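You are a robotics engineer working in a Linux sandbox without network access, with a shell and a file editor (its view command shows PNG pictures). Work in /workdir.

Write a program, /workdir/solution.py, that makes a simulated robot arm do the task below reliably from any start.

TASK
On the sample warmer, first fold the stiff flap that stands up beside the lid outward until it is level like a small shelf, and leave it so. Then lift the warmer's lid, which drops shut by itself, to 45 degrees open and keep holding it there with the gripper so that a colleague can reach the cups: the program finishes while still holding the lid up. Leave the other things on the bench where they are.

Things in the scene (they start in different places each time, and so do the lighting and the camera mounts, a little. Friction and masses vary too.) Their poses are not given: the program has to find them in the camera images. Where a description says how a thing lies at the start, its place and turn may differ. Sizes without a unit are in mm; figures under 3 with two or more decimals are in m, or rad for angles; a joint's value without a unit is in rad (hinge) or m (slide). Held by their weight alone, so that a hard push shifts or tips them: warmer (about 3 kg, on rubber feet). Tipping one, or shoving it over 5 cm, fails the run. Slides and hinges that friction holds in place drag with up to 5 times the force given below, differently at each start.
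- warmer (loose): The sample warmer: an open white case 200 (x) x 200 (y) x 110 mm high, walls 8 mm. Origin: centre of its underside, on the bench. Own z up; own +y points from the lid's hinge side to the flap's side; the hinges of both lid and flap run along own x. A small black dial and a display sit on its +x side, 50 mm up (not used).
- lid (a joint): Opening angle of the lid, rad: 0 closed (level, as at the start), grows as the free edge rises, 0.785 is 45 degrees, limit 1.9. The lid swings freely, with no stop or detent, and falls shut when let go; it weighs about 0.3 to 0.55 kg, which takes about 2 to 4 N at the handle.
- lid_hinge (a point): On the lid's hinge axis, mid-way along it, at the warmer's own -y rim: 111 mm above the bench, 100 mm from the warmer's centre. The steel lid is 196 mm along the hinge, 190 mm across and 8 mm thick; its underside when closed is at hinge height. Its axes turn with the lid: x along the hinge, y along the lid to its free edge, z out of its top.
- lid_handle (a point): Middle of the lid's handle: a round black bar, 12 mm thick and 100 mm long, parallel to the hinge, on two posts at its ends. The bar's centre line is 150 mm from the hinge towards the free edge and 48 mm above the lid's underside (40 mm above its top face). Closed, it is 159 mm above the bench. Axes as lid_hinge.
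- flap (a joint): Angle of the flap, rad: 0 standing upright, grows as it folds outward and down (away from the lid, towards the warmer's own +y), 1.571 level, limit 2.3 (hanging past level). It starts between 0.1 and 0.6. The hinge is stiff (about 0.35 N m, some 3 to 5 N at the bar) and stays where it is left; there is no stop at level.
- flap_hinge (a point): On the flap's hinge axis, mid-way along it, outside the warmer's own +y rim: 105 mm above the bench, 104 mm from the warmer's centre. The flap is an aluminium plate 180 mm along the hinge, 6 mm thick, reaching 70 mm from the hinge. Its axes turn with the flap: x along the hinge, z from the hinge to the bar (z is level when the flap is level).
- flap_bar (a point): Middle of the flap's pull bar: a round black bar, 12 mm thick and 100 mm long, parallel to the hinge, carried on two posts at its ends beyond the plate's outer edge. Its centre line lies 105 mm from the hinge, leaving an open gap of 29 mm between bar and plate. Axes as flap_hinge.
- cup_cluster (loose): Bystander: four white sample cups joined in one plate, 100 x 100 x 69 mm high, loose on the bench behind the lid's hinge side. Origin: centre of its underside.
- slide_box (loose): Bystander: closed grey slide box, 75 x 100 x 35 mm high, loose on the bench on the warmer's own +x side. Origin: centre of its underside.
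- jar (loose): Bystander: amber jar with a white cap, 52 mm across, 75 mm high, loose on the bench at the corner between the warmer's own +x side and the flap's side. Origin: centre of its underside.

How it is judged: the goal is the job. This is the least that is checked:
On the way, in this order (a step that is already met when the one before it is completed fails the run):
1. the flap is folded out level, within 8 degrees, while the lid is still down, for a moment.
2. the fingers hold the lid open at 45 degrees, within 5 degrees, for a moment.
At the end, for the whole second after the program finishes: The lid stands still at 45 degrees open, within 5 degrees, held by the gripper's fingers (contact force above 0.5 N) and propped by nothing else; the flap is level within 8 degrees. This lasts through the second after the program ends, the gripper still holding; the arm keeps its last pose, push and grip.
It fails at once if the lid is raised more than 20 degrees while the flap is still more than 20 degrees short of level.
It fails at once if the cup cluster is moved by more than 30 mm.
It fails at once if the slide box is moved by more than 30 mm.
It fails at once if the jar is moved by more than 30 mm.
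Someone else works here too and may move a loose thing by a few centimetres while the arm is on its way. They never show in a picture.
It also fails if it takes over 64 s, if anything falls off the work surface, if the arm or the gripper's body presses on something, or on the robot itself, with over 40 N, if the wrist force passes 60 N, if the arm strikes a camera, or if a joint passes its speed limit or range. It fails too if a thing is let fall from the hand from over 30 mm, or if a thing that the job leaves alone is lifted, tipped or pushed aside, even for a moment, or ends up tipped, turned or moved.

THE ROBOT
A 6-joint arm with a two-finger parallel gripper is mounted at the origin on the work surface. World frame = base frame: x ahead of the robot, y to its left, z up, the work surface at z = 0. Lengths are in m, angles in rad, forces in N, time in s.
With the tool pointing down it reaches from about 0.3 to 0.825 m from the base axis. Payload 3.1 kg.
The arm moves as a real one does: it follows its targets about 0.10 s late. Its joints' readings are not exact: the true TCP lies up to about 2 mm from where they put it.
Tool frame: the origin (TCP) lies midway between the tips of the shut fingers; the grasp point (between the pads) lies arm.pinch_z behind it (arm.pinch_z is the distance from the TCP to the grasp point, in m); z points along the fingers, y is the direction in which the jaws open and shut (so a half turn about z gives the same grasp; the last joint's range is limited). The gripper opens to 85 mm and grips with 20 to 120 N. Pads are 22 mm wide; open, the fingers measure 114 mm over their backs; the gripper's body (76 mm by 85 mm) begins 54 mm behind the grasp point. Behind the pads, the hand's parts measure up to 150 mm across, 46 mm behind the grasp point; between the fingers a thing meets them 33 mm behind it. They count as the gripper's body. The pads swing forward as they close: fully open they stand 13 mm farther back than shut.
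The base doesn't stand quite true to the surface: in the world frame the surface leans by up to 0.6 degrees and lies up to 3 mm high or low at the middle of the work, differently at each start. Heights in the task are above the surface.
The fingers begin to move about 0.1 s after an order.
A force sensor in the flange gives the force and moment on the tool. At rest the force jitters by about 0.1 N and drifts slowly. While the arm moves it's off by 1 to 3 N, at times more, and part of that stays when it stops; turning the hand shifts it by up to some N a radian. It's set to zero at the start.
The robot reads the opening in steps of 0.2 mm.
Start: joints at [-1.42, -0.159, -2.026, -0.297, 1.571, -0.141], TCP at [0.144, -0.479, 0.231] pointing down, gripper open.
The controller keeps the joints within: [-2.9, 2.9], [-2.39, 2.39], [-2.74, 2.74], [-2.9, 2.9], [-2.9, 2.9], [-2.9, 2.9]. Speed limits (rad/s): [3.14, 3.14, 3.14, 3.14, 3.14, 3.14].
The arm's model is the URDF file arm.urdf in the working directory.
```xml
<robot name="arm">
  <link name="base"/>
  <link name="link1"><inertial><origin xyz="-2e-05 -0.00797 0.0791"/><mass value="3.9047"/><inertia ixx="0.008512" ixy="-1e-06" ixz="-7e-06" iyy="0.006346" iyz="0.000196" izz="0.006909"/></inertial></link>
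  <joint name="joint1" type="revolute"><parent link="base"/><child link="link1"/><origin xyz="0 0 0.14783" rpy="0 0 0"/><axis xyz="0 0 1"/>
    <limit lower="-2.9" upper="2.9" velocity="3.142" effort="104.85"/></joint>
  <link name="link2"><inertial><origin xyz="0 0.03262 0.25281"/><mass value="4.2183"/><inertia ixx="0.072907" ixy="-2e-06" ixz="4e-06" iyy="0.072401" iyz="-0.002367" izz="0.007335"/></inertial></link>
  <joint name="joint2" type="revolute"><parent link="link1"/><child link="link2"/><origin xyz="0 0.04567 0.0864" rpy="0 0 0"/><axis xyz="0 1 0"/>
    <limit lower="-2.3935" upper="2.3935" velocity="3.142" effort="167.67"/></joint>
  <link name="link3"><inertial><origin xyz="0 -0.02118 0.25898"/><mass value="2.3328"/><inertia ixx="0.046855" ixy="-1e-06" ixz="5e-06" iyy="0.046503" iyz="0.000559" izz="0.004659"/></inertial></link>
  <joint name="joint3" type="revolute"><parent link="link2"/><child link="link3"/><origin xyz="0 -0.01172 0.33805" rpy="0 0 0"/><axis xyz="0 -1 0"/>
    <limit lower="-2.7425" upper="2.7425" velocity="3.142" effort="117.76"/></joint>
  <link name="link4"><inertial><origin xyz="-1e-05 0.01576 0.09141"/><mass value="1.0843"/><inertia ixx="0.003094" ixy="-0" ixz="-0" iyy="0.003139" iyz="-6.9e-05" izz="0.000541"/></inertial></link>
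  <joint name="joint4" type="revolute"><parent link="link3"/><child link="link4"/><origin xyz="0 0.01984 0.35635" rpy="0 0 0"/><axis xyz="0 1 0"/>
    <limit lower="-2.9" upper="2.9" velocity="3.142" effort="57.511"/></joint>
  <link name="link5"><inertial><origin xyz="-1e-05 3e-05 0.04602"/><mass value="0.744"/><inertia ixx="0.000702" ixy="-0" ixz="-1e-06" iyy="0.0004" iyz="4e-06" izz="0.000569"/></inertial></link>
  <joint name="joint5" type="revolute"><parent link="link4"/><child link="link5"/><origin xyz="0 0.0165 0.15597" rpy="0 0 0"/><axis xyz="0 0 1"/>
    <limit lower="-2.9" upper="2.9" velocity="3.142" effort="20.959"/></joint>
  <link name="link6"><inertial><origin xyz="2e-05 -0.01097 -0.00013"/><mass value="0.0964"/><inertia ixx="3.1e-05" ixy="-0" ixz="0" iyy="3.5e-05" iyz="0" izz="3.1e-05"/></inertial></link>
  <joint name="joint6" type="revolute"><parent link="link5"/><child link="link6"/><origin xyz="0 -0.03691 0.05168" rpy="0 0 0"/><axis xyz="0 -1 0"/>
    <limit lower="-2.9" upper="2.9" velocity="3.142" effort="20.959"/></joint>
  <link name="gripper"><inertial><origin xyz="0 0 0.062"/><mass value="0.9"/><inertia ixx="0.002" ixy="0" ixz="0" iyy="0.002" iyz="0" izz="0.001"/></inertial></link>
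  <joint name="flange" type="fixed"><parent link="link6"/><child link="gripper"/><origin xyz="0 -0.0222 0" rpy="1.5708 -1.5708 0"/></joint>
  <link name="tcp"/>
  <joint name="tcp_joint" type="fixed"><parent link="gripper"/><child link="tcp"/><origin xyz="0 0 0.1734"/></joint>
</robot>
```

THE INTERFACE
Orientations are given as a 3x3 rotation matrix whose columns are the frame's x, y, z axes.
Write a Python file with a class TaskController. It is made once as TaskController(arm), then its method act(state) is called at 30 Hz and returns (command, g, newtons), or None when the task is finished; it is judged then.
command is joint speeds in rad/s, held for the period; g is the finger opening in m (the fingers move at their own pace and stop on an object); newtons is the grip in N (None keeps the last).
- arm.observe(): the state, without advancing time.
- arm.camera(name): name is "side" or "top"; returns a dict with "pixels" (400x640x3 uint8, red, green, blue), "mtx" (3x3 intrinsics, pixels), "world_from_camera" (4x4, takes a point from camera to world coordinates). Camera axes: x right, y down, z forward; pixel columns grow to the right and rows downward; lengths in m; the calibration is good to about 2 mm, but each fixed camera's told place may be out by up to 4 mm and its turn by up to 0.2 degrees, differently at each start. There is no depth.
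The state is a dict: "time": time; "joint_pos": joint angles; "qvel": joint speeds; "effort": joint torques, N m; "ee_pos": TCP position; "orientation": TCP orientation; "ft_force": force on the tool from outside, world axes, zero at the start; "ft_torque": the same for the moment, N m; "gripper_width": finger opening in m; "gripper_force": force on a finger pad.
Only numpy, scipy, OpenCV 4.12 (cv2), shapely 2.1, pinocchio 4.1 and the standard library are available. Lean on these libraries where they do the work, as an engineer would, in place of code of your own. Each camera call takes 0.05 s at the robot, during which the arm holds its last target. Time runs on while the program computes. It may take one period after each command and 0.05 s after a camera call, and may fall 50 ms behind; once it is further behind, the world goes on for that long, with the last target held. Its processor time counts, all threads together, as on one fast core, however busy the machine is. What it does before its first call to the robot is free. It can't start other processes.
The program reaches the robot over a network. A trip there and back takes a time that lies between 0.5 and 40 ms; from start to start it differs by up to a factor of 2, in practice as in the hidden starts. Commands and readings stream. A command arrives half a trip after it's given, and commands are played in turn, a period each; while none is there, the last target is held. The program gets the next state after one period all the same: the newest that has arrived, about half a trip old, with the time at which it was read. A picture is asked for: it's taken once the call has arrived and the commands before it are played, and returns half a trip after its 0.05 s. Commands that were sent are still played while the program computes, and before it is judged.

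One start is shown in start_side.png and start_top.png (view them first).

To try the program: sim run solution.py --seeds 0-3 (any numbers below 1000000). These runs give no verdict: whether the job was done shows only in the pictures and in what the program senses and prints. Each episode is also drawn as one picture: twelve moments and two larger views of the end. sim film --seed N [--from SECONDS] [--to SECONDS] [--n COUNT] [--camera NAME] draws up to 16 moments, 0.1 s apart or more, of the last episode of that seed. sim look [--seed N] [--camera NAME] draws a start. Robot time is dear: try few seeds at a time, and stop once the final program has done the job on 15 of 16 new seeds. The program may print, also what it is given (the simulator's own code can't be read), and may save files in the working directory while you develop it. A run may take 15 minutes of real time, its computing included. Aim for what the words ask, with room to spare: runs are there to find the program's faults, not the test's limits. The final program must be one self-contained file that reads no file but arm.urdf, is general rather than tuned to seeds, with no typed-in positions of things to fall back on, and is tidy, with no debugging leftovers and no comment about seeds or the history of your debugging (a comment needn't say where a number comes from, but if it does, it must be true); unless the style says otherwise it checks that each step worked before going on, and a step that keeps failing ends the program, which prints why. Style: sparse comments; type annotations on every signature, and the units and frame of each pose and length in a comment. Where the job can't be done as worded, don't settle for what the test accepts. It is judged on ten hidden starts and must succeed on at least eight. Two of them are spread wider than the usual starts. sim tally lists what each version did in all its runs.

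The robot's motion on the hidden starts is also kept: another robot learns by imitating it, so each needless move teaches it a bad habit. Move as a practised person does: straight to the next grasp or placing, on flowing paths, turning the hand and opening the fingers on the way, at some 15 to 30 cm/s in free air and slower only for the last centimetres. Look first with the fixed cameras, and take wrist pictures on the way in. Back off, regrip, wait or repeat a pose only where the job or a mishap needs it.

View /workdir/start_side.png

View /workdir/start_top.png

```bash
cd /workdir; ls -la; sim --help; sim run --help; sim look --help; sim film --help; nproc; python -V; cat arm.urdf | head -60
```

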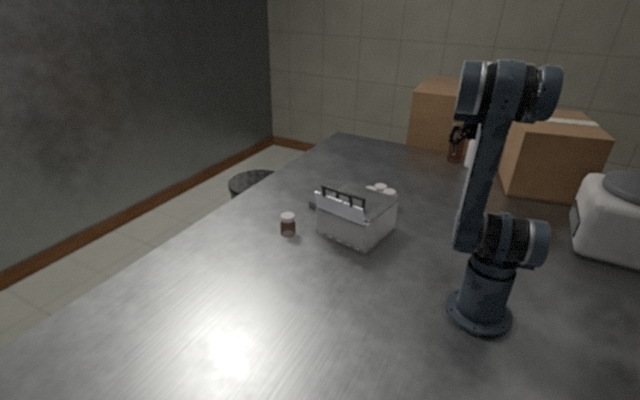

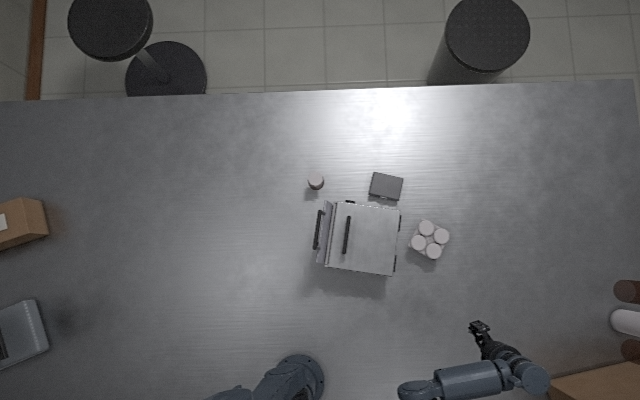

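```text
total 616
drwxr-xr-x  3 agent agent   4096 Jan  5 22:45 .
drwxr-xr-x 23 root  root    4096 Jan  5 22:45 ..
-rw-r--r--  1 agent agent   3044 Jan  1  1970 arm.urdf
drwxr-xr-x  2 agent agent   4096 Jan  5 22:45 pics
-rw-r--r--  1 agent agent 308762 Jan  1  1970 start_side.png
-rw-r--r--  1 agent agent 299527 Jan  1  1970 start_top.png
usage: sim [-h] {run,look,film,tally} ...

positional arguments:
  {run,look,film,tally}

options:
  -h, --help            show this help message and exit
usage: sim run [-h] [--seeds SEEDS] [--film] program

positional arguments:
  program

options:
  -h, --help     show this help message and exit
  --seeds SEEDS
  --film
usage: sim look [-h] [--seed SEED] [--camera CAMERA]

options:
  -h, --help       show this help message and exit
  --seed SEED
  --camera CAMERA
usage: sim film [-h] [--seed SEED] [--from START] [--to STOP] [--n N]
                [--camera CAMERA]

options:
  -h, --help       show this help message and exit
  --seed SEED
  --from START
  --to STOP
  --n N
  --camera CAMERA
4
Python 3.13.15
<robot name="arm">
  <link name="base"/>
  <link name="link1"><inertial><origin xyz="-2e-05 -0.00797 0.0791"/><mass value="3.9047"/><inertia ixx="0.008512" ixy="-1e-06" ixz="-7e-06" iyy="0.006346" iyz="0.000196" izz="0.006909"/></inertial></link>
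  <joint name="joint1" type="revolute"><parent link="base"/><child link="link1"/><origin xyz="0 0 0.14783" rpy="0 0 0"/><axis xyz="0 0 1"/>
    <limit lower="-2.9" upper="2.9" velocity="3.142" effort="104.85"/></joint>
  <link name="link2"><inertial><origin xyz="0 0.03262 0.25281"/><mass value="4.2183"/><inertia ixx="0.072907" ixy="-2e-06" ixz="4e-06" iyy="0.072401" iyz="-0.002367" izz="0.007335"/></inertial></link>
  <joint name="joint2" type="revolute"><parent link="link1"/><child link="link2"/><origin xyz="0 0.04567 0.0864" rpy="0 0 0"/><axis xyz="0 1 0"/>
    <limit lower="-2.3935" upper="2.3935" velocity="3.142" effort="167.67"/></joint>
  <link name="link3"><inertial><origin xyz="0 -0.02118 0.25898"/><mass value="2.3328"/><inertia ixx="0.046855" ixy="-1e-06" ixz="5e-06" iyy="0.046503" iyz="0.000559" izz="0.004659"/></inertial></link>
  <joint name="joint3" type="revolute"><parent link="link2"/><child link="link3"/><origin xyz="0 -0.01172 0.33805" rpy="0 0 0"/><axis xyz="0 -1 0"/>
    <limit lower="-2.7425" upper="2.7425" velocity="3.142" effort="117.76"/></joint>
  <link name="link4"><inertial><origin xyz="-1e-05 0.01576 0.09141"/><mass value="1.0843"/><inertia ixx="0.003094" ixy="-0" ixz="-0" iyy="0.003139" iyz="-6.9e-05" izz="0.000541"/></inertial></link>
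  <joint name="joint4" type="revolute"><parent link="link3"/><child link="link4"/><origin xyz="0 0.01984 0.35635" rpy="0 0 0"/><axis xyz="0 1 0"/>
    <limit lower="-2.9" upper="2.9" velocity="3.142" effort="57.511"/></joint>
  <link name="link5"><inertial><origin xyz="-1e-05 3e-05 0.04602"/><mass value="0.744"/><inertia ixx="0.000702" ixy="-0" ixz="-1e-06" iyy="0.0004" iyz="4e-06" izz="0.000569"/></inertial></link>
  <joint name="joint5" type="revolute"><parent link="link4"/><child link="link5"/><origin xyz="0 0.0165 0.15597" rpy="0 0 0"/><axis xyz="0 0 1"/>
    <limit lower="-2.9" upper="2.9" velocity="3.142" effort="20.959"/></joint>
  <link name="link6"><inertial><origin xyz="2e-05 -0.01097 -0.00013"/><mass value="0.0964"/><inertia ixx="3.1e-05" ixy="-0" ixz="0" iyy="3.5e-05" iyz="0" izz="3.1e-05"/></inertial></link>
  <joint name="joint6" type="revolute"><parent link="link5"/><child link="link6"/><origin xyz="0 -0.03691 0.05168" rpy="0 0 0"/><axis xyz="0 -1 0"/>
    <limit lower="-2.9" upper="2.9" velocity="3.142" effort="20.959"/></joint>
  <link name="gripper"><inertial><origin xyz="0 0 0.062"/><mass value="0.9"/><inertia ixx="0.002" ixy="0" ixz="0" iyy="0.002" iyz="0" izz="0.001"/></inertial></link>
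  <joint name="flange" type="fixed"><parent link="link6"/><child link="gripper"/><origin xyz="0 -0.0222 0" rpy="1.5708 -1.5708 0"/></joint>
  <link name="tcp"/>
  <joint name="tcp_joint" type="fixed"><parent link="gripper"/><child link="tcp"/><origin xyz="0 0 0.1734"/></joint>
</robot>
```

```bash
cd /workdir; ls pics; sim look --seed 1; sim look --seed 2 --camera top; ls pics; sim tally
mkdir -p data; cat > grab.py <<'E'
import numpy as np, pickle, hashlib
class TaskController:
    def __init__(s, arm):
        s.arm=arm
    def act(s, st):
        d={n:[s.arm.camera(n) for _ in range(2)] for n in ('top','side')}
        h=hashlib.md5(d['top'][0]['world_from_camera'].tobytes()).hexdigest()[:6]
        pickle.dump(d,open(f'data/{h}.pkl','wb'))
        print(h, s.arm.pinch_z, [a for a in dir(s.arm) if a[0]!='_'])
        print(st)
        for n in d: print(d[n][0]['mtx'], d[n][0]['world_from_camera'])
        return None
E
sim run grab.py --seeds 0
```

```text
picture: /workdir/pics/look_1.png
picture: /workdir/pics/look_2.png
look_1.png
look_2.png
no runs yet
seed 0: ran (1.56 s)
  peaks (forces smoothed over 0.04 s; joint_speed as a share of its limit): {'wrist_N': 0.07, 'joint_speed': 0.0}
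  printed:
    3cf042 0.0187 ['PlanningError', 'camera', 'observe', 'pinch_z']
    {'time': 0.0, 'joint_pos': array([-1.41926335, -0.158497  , -2.0328851 , -0.28928432,  1.57422283,
           -0.14101634]), 'qvel': array([ 0.00025642, -0.00145579, -0.00146878, -0.00153331, -0.00225997,
           -0.00021316]), 'effort': array([-1.92815434e-02, -2.33188729e+01,  1.82312962e+01, -4.43654577e+00,
           -4.42129611e-03,  7.09247946e-03]), 'ee_pos': array([ 0.14439039, -0.47464286,  0.22605637]), 'orientation': array([[ 0.28837908, -0.95751553,  0.00122756],
           [-0.95741855, -0.28833107,  0.01466017],
           [-0.0136834 , -0.00540297, -0.99989178]]), 'ft_force': array([0., 0., 0.]), 'ft_torque': array([-3.45594302e-05, -4.86262224e-04,  2.94145076e-04]), 'gripper_force': 0.0, 'gripper_width': 0.08547}
    [[391.55639237   0.         319.8745434 ]
     [  0.         391.55639237 203.41813111]
     [  0.           0.           1.        ]] [[ 0.01241787 -0.98980823  0.14186427  0.35989863]
     [-0.99990914 -0.01154779  0.00695487 -0.11071312]
     [-0.00524577 -0.14193774 -0.98986169  1.28667231]
     [ 0.          0.          0.          1.        ]]
    [[374.04447759   0.         320.109295  ]
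     [  0.         374.04447759 204.95907723]
     [  0.           0.           1.        ]] [[-0.89308185 -0.21818134  0.3934485   0.0513754 ]
     [-0.44982054  0.44886731 -0.77212669  0.83084234]
     [-0.00814253 -0.86655354 -0.49901769  0.74598193]
     [ 0.          0.          0.          1.        ]]
1 run
```

View /workdir/pics/look_1.png

View /workdir/pics/look_2.png

```bash
cd /workdir; sed -i '/print(st)/d;/for n in d: print/d' grab.py; sim run grab.py --seeds 1-11 | grep -E "seed|0.0187" | tee grab.log; ls pics
```

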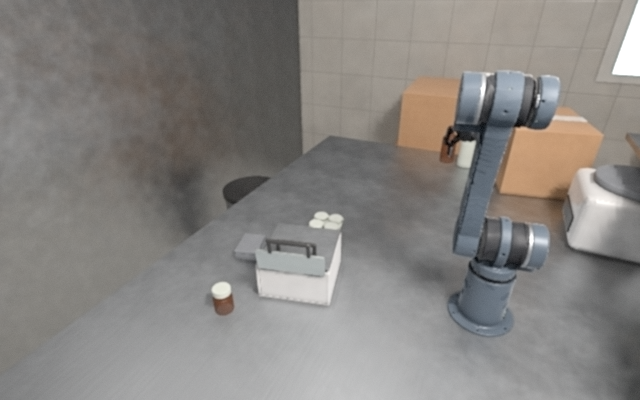

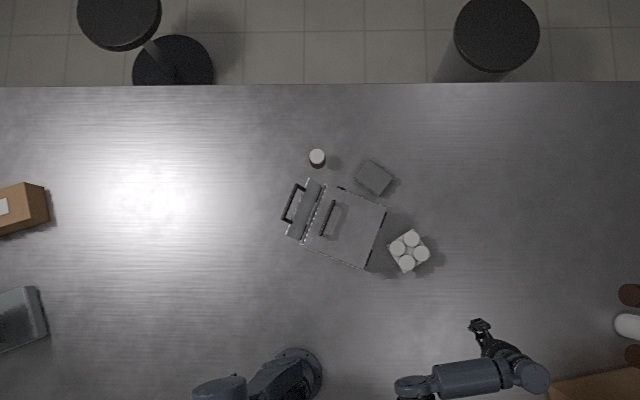

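```text
seed 1: ran (1.58 s)
    56a13f 0.0187 ['PlanningError', 'camera', 'observe', 'pinch_z']
seed 2: ran (1.57 s)
    be79ee 0.0187 ['PlanningError', 'camera', 'observe', 'pinch_z']
seed 3: ran (1.57 s)
    6de09d 0.0187 ['PlanningError', 'camera', 'observe', 'pinch_z']
seed 4: ran (1.57 s)
    e67038 0.0187 ['PlanningError', 'camera', 'observe', 'pinch_z']
seed 5: ran (1.58 s)
    349edc 0.0187 ['PlanningError', 'camera', 'observe', 'pinch_z']
seed 6: ran (1.59 s)
    8f4028 0.0187 ['PlanningError', 'camera', 'observe', 'pinch_z']
seed 7: ran (1.57 s)
    02b041 0.0187 ['PlanningError', 'camera', 'observe', 'pinch_z']
seed 8: ran (1.56 s)
    1c47f4 0.0187 ['PlanningError', 'camera', 'observe', 'pinch_z']
seed 9: ran (1.58 s)
    7015a2 0.0187 ['PlanningError', 'camera', 'observe', 'pinch_z']
seed 10: ran (1.56 s)
    7a5e8f 0.0187 ['PlanningError', 'camera', 'observe', 'pinch_z']
seed 11: ran (1.57 s)
    3e2e38 0.0187 ['PlanningError', 'camera', 'observe', 'pinch_z']
look_1.png
look_2.png
```

```bash
cd /workdir; mv data/3cf042.pkl data/s0.pkl; i=1; for h in $(grep 0.0187 grab.log | awk '{print $1}'); do mv data/$h.pkl data/s$i.pkl; i=$((i+1)); done; ls data
cat > mont.py <<'E'
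import pickle,cv2,numpy as np
for n,(x0,y0,w,h) in dict(top=(170,100,300,230),side=(150,130,300,230)).items():
    ims=[cv2.resize(pickle.load(open(f'data/s{i}.pkl','rb'))[n][0]['pixels'][y0:y0+h,x0:x0+w,::-1],None,fx=1.6,fy=1.6,interpolation=cv2.INTER_CUBIC) for i in range(12)]
    cv2.imwrite(f'pics/m_{n}.png',np.vstack([np.hstack(ims[i:i+4]) for i in (0,4,8)]))
E
python mont.py
```

View /workdir/pics/m_top.png

View /workdir/pics/m_side.png

```text
s0.pkl
s1.pkl
s10.pkl
s11.pkl
s2.pkl
s3.pkl
s4.pkl
s5.pkl
s6.pkl
s7.pkl
s8.pkl
s9.pkl
```

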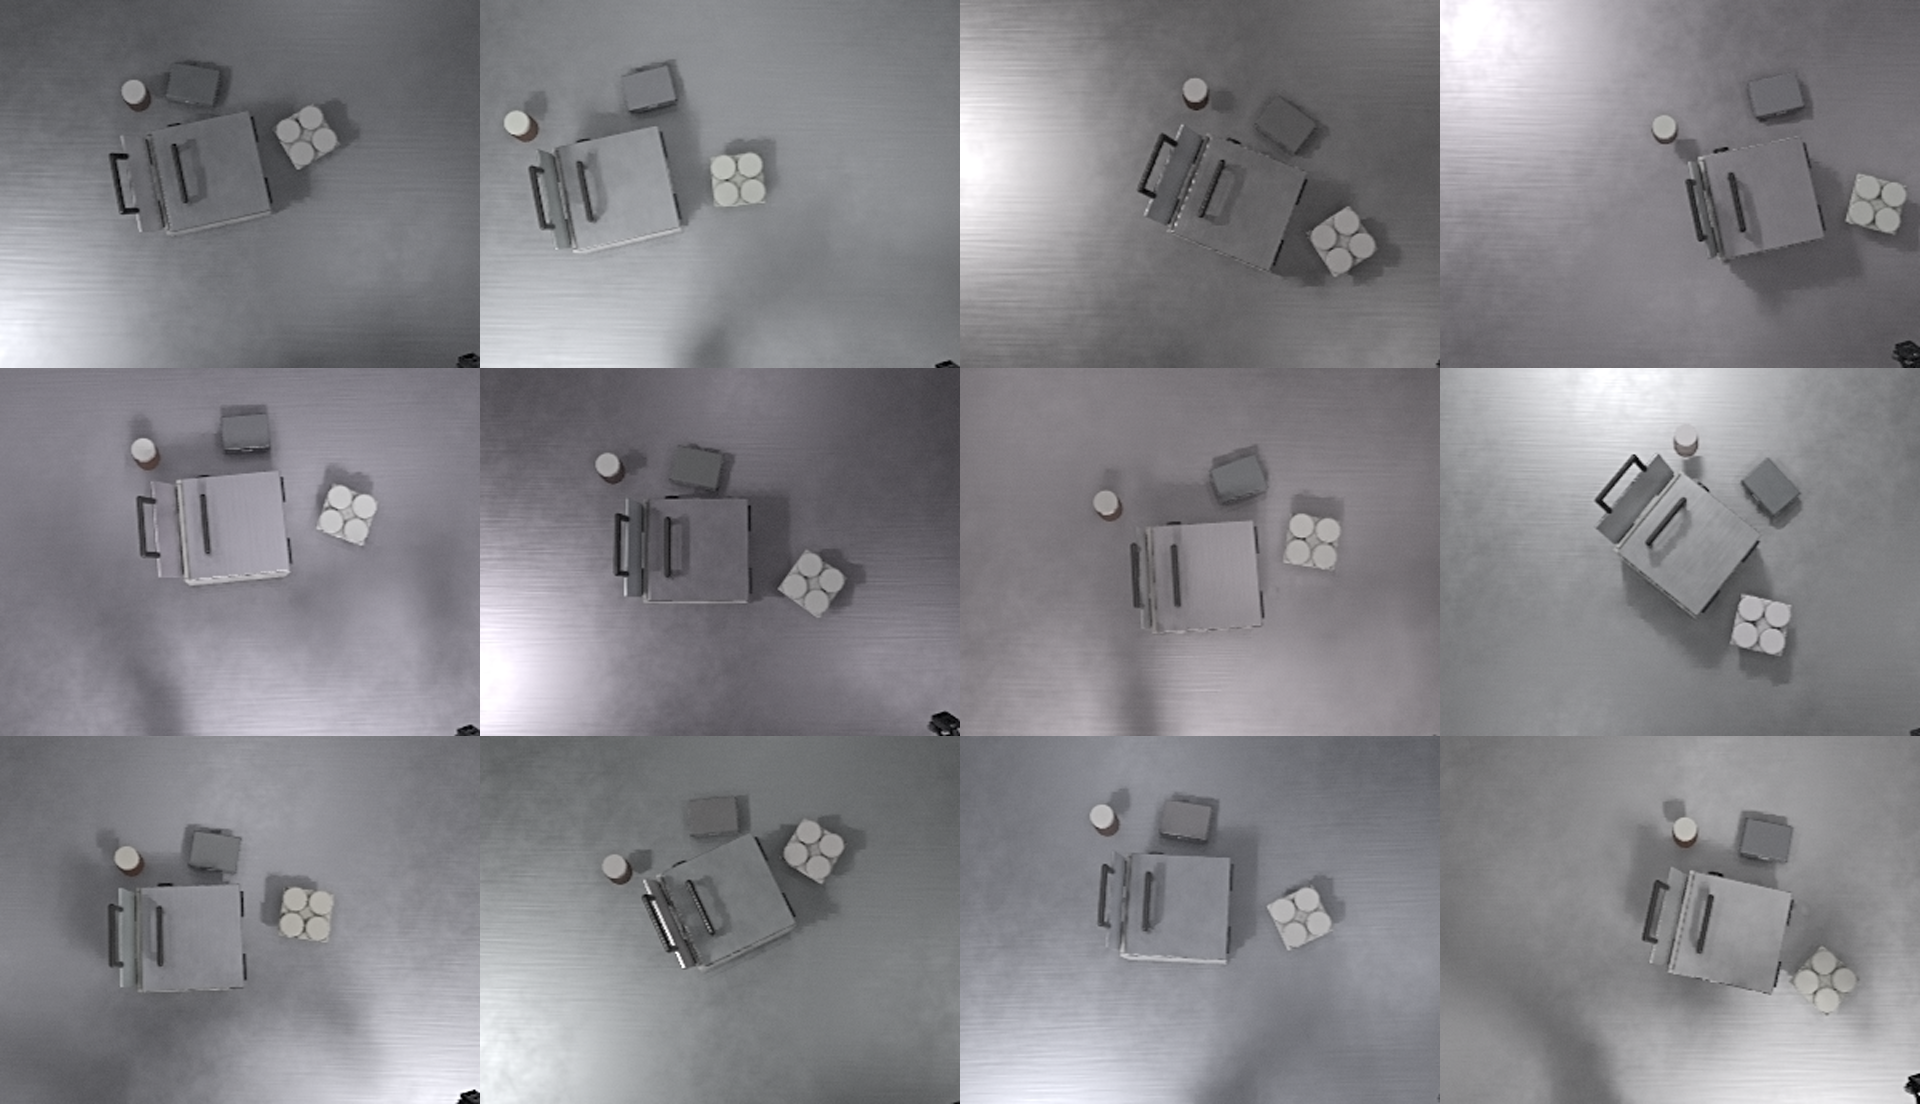

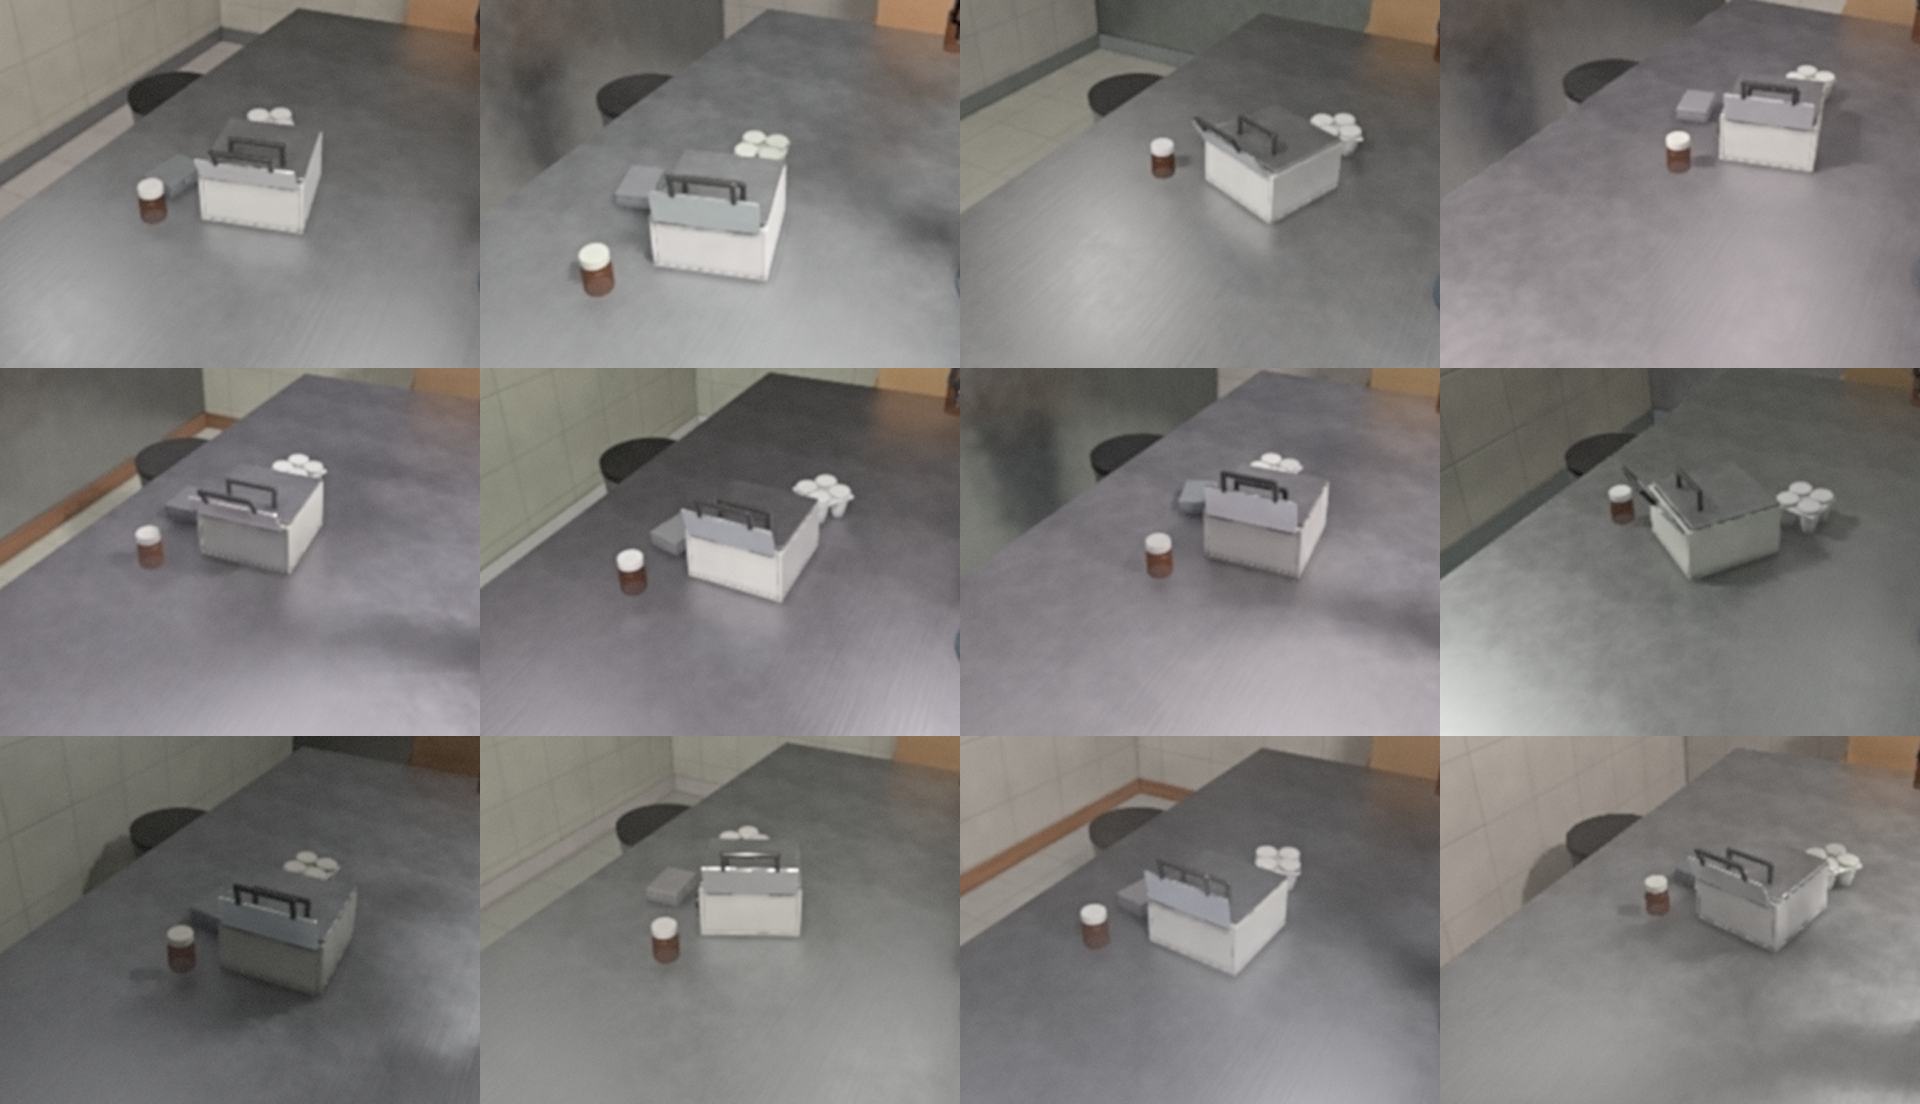

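```bash
cd /workdir; cat > zoom.py <<'E'
import pickle,cv2,numpy as np
rows=[]
for n,cs in dict(top={0:(293,210),4:(305,200),7:(320,205)},side={0:(312,240),4:(312,225),7:(317,225)}).items():
    rows.append(np.hstack([cv2.resize(cv2.convertScaleAbs(pickle.load(open(f'data/s{i}.pkl','rb'))[n][0]['pixels'][y-60:y+60,x-60:x+60,::-1],alpha=1.3),None,fx=5,fy=5,interpolation=cv2.INTER_CUBIC) for i,(x,y) in cs.items()]))
cv2.imwrite('pics/z.png',np.vstack(rows))
for i in range(4):
  d=pickle.load(open(f'data/s{i}.pkl','rb'))
  for n in d: print(n,(d[n][0]['pixels'].astype(float)-d[n][1]['pixels']).std(), d[n][0]['world_from_camera'][:3,3], d[n][0].keys())
E
python zoom.py
```

View /workdir/pics/z.png

```text
top 2.677904839220366 [ 0.35989863 -0.11071312  1.28667231] dict_keys(['pixels', 'mtx', 'world_from_camera'])
side 1.8953630443650085 [0.0513754  0.83084234 0.74598193] dict_keys(['pixels', 'mtx', 'world_from_camera'])
top 2.2367297283043386 [ 0.37200619 -0.08293637  1.26867596] dict_keys(['pixels', 'mtx', 'world_from_camera'])
side 1.9113449719410296 [0.07375511 0.83302487 0.7367538 ] dict_keys(['pixels', 'mtx', 'world_from_camera'])
top 2.546500032388766 [ 0.35533889 -0.12011747  1.26548686] dict_keys(['pixels', 'mtx', 'world_from_camera'])
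side 2.040135120080323 [0.05080404 0.83713962 0.74646647] dict_keys(['pixels', 'mtx', 'world_from_camera'])
top 2.427204113465575 [ 0.37382824 -0.1187089   1.29598674] dict_keys(['pixels', 'mtx', 'world_from_camera'])
side 2.0660947806766243 [0.06148453 0.84147562 0.72567812] dict_keys(['pixels', 'mtx', 'world_from_camera'])
```

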